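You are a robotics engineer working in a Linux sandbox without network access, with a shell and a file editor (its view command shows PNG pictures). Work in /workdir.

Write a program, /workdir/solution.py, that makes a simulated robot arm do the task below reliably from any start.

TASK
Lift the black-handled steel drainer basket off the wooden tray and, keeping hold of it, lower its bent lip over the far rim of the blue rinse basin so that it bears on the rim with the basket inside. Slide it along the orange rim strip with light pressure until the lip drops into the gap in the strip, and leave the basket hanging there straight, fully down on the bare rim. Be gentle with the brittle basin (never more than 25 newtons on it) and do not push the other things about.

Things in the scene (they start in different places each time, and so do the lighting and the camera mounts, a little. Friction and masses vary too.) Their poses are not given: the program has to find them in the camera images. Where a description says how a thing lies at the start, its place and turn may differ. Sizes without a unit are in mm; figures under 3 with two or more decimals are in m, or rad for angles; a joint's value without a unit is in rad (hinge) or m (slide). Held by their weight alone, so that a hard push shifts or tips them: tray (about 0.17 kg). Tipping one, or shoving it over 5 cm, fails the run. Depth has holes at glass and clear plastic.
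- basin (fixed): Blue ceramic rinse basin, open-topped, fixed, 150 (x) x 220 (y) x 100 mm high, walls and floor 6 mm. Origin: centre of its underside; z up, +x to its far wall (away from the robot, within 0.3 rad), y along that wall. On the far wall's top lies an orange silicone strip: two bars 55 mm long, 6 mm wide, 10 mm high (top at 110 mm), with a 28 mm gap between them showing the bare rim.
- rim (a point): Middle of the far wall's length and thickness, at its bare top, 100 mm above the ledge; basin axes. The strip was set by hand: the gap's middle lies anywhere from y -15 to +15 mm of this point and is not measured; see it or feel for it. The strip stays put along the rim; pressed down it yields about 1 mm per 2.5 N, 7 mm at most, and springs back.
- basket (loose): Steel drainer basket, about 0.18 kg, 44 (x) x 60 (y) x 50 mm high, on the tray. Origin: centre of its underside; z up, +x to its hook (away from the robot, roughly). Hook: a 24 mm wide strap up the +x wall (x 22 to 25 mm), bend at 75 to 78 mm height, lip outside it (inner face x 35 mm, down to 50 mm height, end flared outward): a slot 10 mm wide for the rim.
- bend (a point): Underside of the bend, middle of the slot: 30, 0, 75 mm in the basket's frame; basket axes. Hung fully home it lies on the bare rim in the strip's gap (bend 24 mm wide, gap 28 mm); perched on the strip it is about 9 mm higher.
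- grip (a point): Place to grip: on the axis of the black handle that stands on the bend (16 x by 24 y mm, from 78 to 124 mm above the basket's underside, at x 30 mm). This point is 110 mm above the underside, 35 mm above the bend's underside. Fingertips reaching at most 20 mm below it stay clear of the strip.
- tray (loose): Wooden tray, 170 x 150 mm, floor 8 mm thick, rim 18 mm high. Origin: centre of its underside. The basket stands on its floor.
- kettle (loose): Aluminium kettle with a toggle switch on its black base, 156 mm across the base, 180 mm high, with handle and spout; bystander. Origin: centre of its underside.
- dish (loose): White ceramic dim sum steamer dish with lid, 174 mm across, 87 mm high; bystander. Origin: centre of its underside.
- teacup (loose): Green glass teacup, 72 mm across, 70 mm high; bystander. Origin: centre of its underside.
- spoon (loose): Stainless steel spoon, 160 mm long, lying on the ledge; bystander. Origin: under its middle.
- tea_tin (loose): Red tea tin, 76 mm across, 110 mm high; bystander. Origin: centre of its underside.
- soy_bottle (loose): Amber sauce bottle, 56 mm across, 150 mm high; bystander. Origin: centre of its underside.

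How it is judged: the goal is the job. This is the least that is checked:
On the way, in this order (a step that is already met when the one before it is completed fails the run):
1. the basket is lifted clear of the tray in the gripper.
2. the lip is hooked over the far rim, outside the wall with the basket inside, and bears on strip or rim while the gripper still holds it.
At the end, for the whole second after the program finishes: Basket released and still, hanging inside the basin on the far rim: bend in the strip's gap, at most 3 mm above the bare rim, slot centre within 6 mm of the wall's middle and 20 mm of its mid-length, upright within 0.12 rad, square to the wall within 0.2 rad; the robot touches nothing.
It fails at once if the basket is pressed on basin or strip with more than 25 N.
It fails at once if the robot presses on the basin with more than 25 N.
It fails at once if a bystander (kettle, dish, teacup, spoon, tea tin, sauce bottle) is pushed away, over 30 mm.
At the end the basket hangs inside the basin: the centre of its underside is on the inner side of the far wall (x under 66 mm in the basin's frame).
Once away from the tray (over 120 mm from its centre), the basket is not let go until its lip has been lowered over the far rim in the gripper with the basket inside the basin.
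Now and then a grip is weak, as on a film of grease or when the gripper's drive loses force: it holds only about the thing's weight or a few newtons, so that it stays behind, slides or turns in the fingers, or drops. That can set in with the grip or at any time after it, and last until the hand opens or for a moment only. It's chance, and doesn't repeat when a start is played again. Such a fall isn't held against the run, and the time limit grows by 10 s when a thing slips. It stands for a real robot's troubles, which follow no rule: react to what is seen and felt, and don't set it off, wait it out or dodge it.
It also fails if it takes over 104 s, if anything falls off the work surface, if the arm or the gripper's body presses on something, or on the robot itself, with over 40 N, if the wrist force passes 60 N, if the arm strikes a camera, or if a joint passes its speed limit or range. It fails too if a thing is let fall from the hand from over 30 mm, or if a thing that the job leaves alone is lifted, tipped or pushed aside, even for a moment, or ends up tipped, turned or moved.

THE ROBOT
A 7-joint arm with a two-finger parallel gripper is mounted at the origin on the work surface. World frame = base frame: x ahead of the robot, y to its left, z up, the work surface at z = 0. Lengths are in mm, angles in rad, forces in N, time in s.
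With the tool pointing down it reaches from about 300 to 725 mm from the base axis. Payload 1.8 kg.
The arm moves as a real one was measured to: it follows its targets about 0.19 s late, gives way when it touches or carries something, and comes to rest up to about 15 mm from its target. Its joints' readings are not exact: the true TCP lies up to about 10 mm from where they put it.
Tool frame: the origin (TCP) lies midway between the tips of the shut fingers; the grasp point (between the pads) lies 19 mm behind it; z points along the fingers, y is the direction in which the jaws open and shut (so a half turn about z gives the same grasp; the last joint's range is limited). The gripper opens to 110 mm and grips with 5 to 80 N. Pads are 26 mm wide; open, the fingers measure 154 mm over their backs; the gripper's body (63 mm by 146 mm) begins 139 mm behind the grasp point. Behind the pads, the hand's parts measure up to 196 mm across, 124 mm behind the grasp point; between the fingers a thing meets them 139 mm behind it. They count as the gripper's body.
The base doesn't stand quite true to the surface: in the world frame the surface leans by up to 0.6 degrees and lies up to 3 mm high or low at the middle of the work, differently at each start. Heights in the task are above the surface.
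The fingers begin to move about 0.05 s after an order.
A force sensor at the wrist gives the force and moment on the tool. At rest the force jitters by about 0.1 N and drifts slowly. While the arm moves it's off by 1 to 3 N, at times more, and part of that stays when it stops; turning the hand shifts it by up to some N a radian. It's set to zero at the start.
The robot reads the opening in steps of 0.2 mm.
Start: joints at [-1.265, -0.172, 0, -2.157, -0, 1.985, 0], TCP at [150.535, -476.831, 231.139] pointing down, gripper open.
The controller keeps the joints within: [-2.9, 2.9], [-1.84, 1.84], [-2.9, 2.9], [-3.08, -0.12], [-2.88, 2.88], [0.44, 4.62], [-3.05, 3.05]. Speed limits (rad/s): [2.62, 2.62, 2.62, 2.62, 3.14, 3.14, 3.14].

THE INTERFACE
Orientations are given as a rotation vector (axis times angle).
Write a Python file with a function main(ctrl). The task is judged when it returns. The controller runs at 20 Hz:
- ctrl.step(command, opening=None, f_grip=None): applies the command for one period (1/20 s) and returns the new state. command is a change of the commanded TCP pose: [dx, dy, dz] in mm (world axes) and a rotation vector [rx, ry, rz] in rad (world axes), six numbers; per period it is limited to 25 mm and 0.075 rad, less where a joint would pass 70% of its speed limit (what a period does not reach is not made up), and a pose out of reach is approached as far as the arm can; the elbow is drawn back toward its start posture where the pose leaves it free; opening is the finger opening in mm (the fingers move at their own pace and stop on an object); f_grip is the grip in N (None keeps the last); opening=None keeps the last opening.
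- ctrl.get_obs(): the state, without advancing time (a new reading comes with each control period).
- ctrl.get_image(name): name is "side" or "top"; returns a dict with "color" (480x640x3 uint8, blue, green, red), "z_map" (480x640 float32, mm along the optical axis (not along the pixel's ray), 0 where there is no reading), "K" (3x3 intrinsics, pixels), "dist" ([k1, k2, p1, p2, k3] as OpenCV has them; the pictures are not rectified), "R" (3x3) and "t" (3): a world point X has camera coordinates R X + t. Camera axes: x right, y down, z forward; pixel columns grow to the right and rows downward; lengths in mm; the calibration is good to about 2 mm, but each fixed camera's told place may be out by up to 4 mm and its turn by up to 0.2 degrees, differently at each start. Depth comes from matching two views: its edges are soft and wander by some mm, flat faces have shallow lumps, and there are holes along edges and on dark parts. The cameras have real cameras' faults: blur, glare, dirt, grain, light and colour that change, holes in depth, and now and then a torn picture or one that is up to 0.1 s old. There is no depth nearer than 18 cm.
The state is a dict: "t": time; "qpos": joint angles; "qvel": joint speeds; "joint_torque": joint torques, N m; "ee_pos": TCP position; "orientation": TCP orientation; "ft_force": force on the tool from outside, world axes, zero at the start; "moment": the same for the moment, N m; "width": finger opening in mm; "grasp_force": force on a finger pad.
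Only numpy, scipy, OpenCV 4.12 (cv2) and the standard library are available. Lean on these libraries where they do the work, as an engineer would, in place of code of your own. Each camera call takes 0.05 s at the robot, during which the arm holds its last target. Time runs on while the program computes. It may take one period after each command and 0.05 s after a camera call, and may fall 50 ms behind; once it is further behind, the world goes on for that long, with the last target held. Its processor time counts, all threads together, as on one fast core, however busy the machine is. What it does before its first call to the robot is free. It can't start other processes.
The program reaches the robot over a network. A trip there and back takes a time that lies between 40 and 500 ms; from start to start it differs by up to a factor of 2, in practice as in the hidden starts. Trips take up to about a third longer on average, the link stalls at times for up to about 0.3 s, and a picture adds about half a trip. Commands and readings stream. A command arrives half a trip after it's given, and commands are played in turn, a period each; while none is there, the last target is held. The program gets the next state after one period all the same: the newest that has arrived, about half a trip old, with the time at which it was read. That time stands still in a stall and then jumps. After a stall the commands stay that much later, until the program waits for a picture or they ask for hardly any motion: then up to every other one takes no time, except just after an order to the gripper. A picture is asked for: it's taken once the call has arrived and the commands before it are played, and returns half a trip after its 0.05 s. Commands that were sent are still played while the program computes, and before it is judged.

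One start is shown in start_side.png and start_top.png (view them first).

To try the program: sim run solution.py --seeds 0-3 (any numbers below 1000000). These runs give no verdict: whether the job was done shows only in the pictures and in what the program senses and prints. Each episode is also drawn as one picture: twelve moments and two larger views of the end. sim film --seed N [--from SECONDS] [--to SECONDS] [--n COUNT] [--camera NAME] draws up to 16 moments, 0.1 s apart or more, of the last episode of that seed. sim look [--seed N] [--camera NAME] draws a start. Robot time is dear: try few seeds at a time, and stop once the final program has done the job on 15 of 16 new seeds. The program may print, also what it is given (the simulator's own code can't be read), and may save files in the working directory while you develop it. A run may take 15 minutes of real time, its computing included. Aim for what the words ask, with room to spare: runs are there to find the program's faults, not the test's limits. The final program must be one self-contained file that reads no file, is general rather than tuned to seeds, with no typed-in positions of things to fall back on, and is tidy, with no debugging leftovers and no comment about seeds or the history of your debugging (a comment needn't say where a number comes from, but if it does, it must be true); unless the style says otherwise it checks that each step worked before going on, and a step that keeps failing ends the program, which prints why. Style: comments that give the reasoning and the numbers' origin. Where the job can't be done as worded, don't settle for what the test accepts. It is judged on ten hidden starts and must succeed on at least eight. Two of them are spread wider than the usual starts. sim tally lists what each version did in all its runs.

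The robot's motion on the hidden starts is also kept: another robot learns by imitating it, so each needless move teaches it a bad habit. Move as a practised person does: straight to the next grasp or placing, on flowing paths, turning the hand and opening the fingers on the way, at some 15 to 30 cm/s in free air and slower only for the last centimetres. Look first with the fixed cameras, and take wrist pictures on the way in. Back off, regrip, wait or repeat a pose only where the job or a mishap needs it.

View /workdir/start_side.png

View /workdir/start_top.png

```bash
cd /workdir; ls -la; sim --help; sim run --help; sim look --help; sim film --help; nproc; python3 -c "import matplotlib; print(1)"
```

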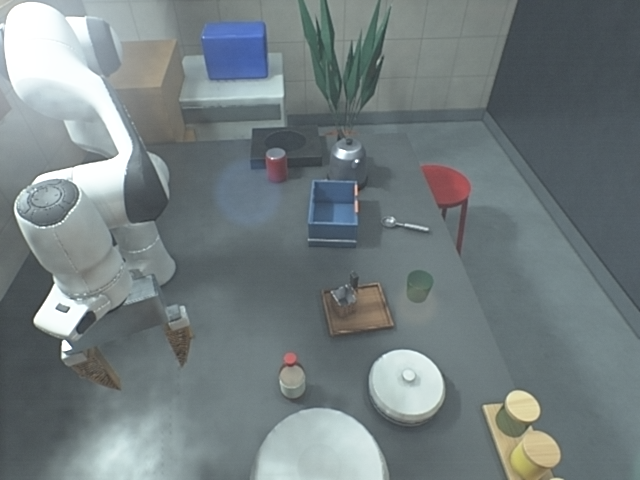

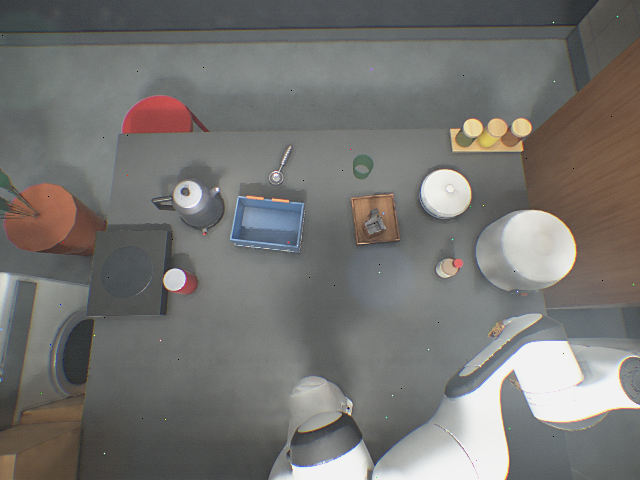

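```text
total 784
drwxr-xr-x  3 agent agent   4096 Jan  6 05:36 .
drwxr-xr-x 23 root  root    4096 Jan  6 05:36 ..
drwxr-xr-x  2 agent agent   4096 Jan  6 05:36 pics
-rw-r--r--  1 agent agent 346130 Jan  1  1970 start_side.png
-rw-r--r--  1 agent agent 440545 Jan  1  1970 start_top.png
usage: sim [-h] {run,look,film,tally} ...

positional arguments:
  {run,look,film,tally}

options:
  -h, --help            show this help message and exit
usage: sim run [-h] [--seeds SEEDS] [--film] program

positional arguments:
  program

options:
  -h, --help     show this help message and exit
  --seeds SEEDS
  --film
usage: sim look [-h] [--seed SEED] [--camera CAMERA]

options:
  -h, --help       show this help message and exit
  --seed SEED
  --camera CAMERA
usage: sim film [-h] [--seed SEED] [--from START] [--to STOP] [--n N]
                [--camera CAMERA]

options:
  -h, --help       show this help message and exit
  --seed SEED
  --from START
  --to STOP
  --n N
  --camera CAMERA
4
Traceback (most recent call last):
  File "<string>", line 1, in <module>
    import matplotlib; print(1)
    ^^^^^^^^^^^^^^^^^
ModuleNotFoundError: No module named 'matplotlib'
```

```bash
cd /workdir; mkdir -p data; cat > grab.py <<'E'
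import numpy as np, pickle, time, os
def main(ctrl):
    o=ctrl.get_obs(); print(o)
    ims={n:[] for n in('top','side')}
    for i in range(3):
        for n in ims:
            ims[n].append(ctrl.get_image(n)); print(n,ctrl.get_obs()['t'],end=' ')
    k=int(abs(ims['top'][0]['t'][0])*1000)%100000
    print('KEY',k, list(ims['top'][0].keys()))
    for n in ims: print({a:ims[n][0][a] for a in('K','dist','R','t')})
    pickle.dump((o,ims),open(f'data/g_{k}.pkl','wb'))
E
time sim run grab.py --seeds 0-7 > grab.log; head -70 grab.log; grep KEY grab.log; ls data pics
```

```text
seed 0: ran (3.41 s)
  peaks (forces smoothed over 0.04 s; joint_speed as a share of its limit): {'wrist_N': 0.05, 'joint_speed': 0.0}
  printed:
    {'t': 0.0, 'qpos': array([-1.26500223e+00, -1.72029345e-01,  7.80937018e-05, -2.15625237e+00,
           -6.18175184e-08,  1.98516748e+00,  1.46404531e-05]), 'qvel': array([-0.00049838, -0.00027178, -0.00092024, -0.00033979,  0.00010923,
            0.00133144, -0.00016291]), 'joint_torque': array([ -0.0786568 , -26.90507311,  -0.21093246,  25.02935369,
             0.74464709,   2.62550275,   0.03791143]), 'ee_pos': array([ 150.65392548, -477.08833765,  231.5189007 ]), 'orientation': array([ 2.53345482e+00, -1.85678058e+00,  1.18391579e-03]), 'ft_force': array([0., 0., 0.]), 'moment': array([-0.00373422, -0.00241543, -0.00561686]), 'grasp_force': 0.0, 'width': 110.40899999999999}
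    top 0.2583 side 0.6167 top 0.95 side 1.3167 top 1.6583 side 2.0083 KEY 30232 ['color', 'z_map', 'K', 'dist', 'R', 't']
    {'K': array([[366.18,   0.  , 321.49],
           [  0.  , 366.23, 235.12],
           [  0.  ,   0.  ,   1.  ]]), 'dist': array([-0.03299,  0.0374 ,  0.00034, -0.00014, -0.01302]), 'R': array([[ 0.02297782, -0.99973475, -0.00156644],
           [-0.97437976, -0.02204436, -0.22382613],
           [ 0.22373223,  0.00666934, -0.97462783]]), 't': array([ -30.23268799,  511.38210364, 1137.86070304])}
    {'K': array([[426.16,   0.  , 319.5 ],
           [  0.  , 426.16, 239.5 ],
           [  0.  ,   0.  ,   1.  ]]), 'dist': array([-0.05,  0.06,  0.  ,  0.  ,  0.  ]), 'R': array([[ 0.99393665, -0.10944963, -0.0105223 ],
           [-0.08541876, -0.70834479, -0.70067917],
           [ 0.06923566,  0.69732951, -0.71339889]]), 't': array([-504.91355812,   96.18555365, 1293.4743935 ])}
seed 1: ran (3.13 s)
  peaks (forces smoothed over 0.04 s; joint_speed as a share of its limit): {'wrist_N': 0.06, 'joint_speed': 0.0}
  printed:
    {'t': 0.0, 'qpos': array([-1.26499834e+00, -1.72024938e-01,  4.03821736e-05, -2.15626291e+00,
            2.39869206e-06,  1.98518841e+00, -3.95536507e-06]), 'qvel': array([-0.0006392 ,  0.00036559,  0.00052234,  0.00082393,  0.00043567,
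            0.00039643,  0.00021359]), 'joint_torque': array([  0.19209901, -26.97152546,   0.11509116,  25.04532923,
             0.78860672,   2.62705388,   0.03685089]), 'ee_pos': array([ 150.64004873, -477.09517334,  231.51355938]), 'orientation': array([ 2.53344307e+00, -1.85680246e+00,  1.19955326e-03]), 'ft_force': array([0., 0., 0.]), 'moment': array([ 0.00554278, -0.01268162,  0.00375199]), 'grasp_force': 0.0, 'width': 110.40899999999999}
    top 0.2167 side 0.5083 top 0.825 side 1.125 top 1.4417 side 1.7417 KEY 26803 ['color', 'z_map', 'K', 'dist', 'R', 't']
    {'K': array([[366.18,   0.  , 321.49],
           [  0.  , 366.23, 235.12],
           [  0.  ,   0.  ,   1.  ]]), 'dist': array([-0.03299,  0.0374 ,  0.00034, -0.00014, -0.01302]), 'R': array([[-0.10847817, -0.9940977 ,  0.00150172],
           [-0.96895981,  0.10539725, -0.22362535],
           [ 0.22214717, -0.02571358, -0.97467402]]), 't': array([  26.80336119,  517.69443073, 1118.79006679])}
    {'K': array([[426.16,   0.  , 319.5 ],
           [  0.  , 426.16, 239.5 ],
           [  0.  ,   0.  ,   1.  ]]), 'dist': array([-0.05,  0.06,  0.  ,  0.  ,  0.  ]), 'R': array([[ 0.99764281, -0.06727488, -0.01352423],
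           [-0.05723634, -0.70709188, -0.70480144],
           [ 0.03785256,  0.70391417, -0.7092757 ]]), 't': array([-490.12232983,   92.54070669, 1303.98517926])}
seed 2: ran (3.15 s)
  peaks (forces smoothed over 0.04 s; joint_speed as a share of its limit): {'wrist_N': 0.07, 'joint_speed': 0.0}
  printed:
    {'t': 0.0, 'qpos': array([-1.26497684e+00, -1.72019120e-01,  8.26918145e-05, -2.15625241e+00,
           -7.85791680e-06,  1.98520075e+00,  2.36157929e-06]), 'qvel': array([ 3.17670678e-04,  4.02443698e-04,  5.39172335e-04, -1.72086624e-04,
            4.01546116e-04, -2.06035386e-05, -7.85878403e-05]), 'joint_torque': array([-1.43034067e-01, -2.68808590e+01, -3.18098971e-01,  2.50334078e+01,
            7.49818555e-01,  2.62997488e+00,  3.26143975e-03]), 'ee_pos': array([ 150.6691871 , -477.09456041,  231.51670524]), 'orientation': array([ 2.53348078e+00, -1.85671133e+00,  1.20569756e-03]), 'ft_force': array([0., 0., 0.]), 'moment': array([ 0.00139593,  0.00728265, -0.00396641]), 'grasp_force': 0.0, 'width': 110.40899999999999}
    top 0.225 side 0.5333 top 0.8333 side 1.15 top 1.45 side 1.7667 KEY 59735 ['color', 'z_map', 'K', 'dist', 'R', 't']
    {'K': array([[366.18,   0.  , 321.49],
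           [  0.  , 366.23, 235.12],
           [  0.  ,   0.  ,   1.  ]]), 'dist': array([-0.03299,  0.0374 ,  0.00034, -0.00014, -0.01302]), 'R': array([[ 0.13350707, -0.99102642, -0.00651938],
           [-0.96487363, -0.12847638, -0.22915648],
           [ 0.22626254,  0.03688439, -0.97336776]]), 't': array([ -59.73542978,  502.37995672, 1117.04923822])}
    {'K': array([[426.16,   0.  , 319.5 ],
           [  0.  , 426.16, 239.5 ],
           [  0.  ,   0.  ,   1.  ]]), 'dist': array([-0.05,  0.06,  0.  ,  0.  ,  0.  ]), 'R': array([[ 0.99677027, -0.07779158,  0.01993751],
           [-0.04029055, -0.69919741, -0.71379244],
           [ 0.0694673 ,  0.71068379, -0.70007346]]), 't': array([-506.42798213,  101.50046725, 1287.08849552])}
seed 3: ran (3.91 s)
  peaks (forces smoothed over 0.04 s; joint_speed as a share of its limit): {'wrist_N': 0.06, 'joint_speed': 0.0}
  printed:
    {'t': 0.0, 'qpos': array([-1.26498473e+00, -1.72028471e-01,  1.24060370e-04, -2.15625569e+00,
            1.52484024e-05,  1.98518437e+00,  5.25372052e-06]), 'qvel': array([ 1.61945404e-04,  9.74624781e-05, -3.84599881e-04, -1.01644476e-03,
           -1.73967628e-04, -2.02614261e-04,  2.16441731e-04]), 'joint_torque': array([ -0.29013483, -27.05163415,  -0.51127007,  24.96146726,
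             0.73548516,   2.6294572 ,   0.0456772 ]), 'ee_pos': array([ 150.68857209, -477.08198189,  231.51838404]), 'orientation': array([ 2.53351407e+00, -1.85669545e+00,  1.20572134e-03]), 'ft_force': array([0., 0., 0.]), 'moment': array([-0.00368896, -0.00512832, -0.00784209]), 'grasp_force': 0.0, 'width': 110.40899999999999}
    top 0.3 side 0.7333 top 1.1833 side 1.625 top 2.0583 side 2.4833 KEY 29359 ['color', 'z_map', 'K', 'dist', 'R', 't']
    {'K': array([[366.18,   0.  , 321.49],
           [  0.  , 366.23, 235.12],
           [  0.  ,   0.  ,   1.  ]]), 'dist': array([-0.03299,  0.0374 ,  0.00034, -0.00014, -0.01302]), 'R': array([[ 0.01468475, -0.99986462, -0.00742298],
           [-0.98103861, -0.01297262, -0.19337776],
           [ 0.19325528,  0.01012194, -0.9810963 ]]), 't': array([ -29.35962091,  491.80608114, 1158.77181884])}
    {'K': array([[426.16,   0.  , 319.5 ],
           [  0.  , 426.16, 239.5 ],
           [  0.  ,   0.  ,   1.  ]]), 'dist': array([-0.05,  0.06,  0.  ,  0.  ,  0.  ]), 'R': array([[ 0.99815023, -0.05771111,  0.01911912],
    top 0.2583 side 0.6167 top 0.95 side 1.3167 top 1.6583 side 2.0083 KEY 30232 ['color', 'z_map', 'K', 'dist', 'R', 't']
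    top 0.2167 side 0.5083 top 0.825 side 1.125 top 1.4417 side 1.7417 KEY 26803 ['color', 'z_map', 'K', 'dist', 'R', 't']
    top 0.225 side 0.5333 top 0.8333 side 1.15 top 1.45 side 1.7667 KEY 59735 ['color', 'z_map', 'K', 'dist', 'R', 't']
    top 0.3 side 0.7333 top 1.1833 side 1.625 top 2.0583 side 2.4833 KEY 29359 ['color', 'z_map', 'K', 'dist', 'R', 't']
    top 0.325 side 0.7833 top 1.225 side 1.7 top 2.15 side 2.5917 KEY 13459 ['color', 'z_map', 'K', 'dist', 'R', 't']
    top 0.2833 side 0.6583 top 1.0667 side 1.45 top 1.825 side 2.2333 KEY 11107 ['color', 'z_map', 'K', 'dist', 'R', 't']
    top 0.2333 side 0.5583 top 0.8833 side 1.4167 top 1.7417 side 2.0667 KEY 18542 ['color', 'z_map', 'K', 'dist', 'R', 't']
    top 0.1917 side 0.4667 top 0.75 side 1.0167 top 1.2917 side 1.5667 KEY 51741 ['color', 'z_map', 'K', 'dist', 'R', 't']
data:
g_11107.pkl
g_13459.pkl
g_18542.pkl
g_26803.pkl
g_29359.pkl
g_30232.pkl
g_51741.pkl
g_59735.pkl

pics:

real	0m28.867s
user	0m0.053s
sys	0m0.013s
```

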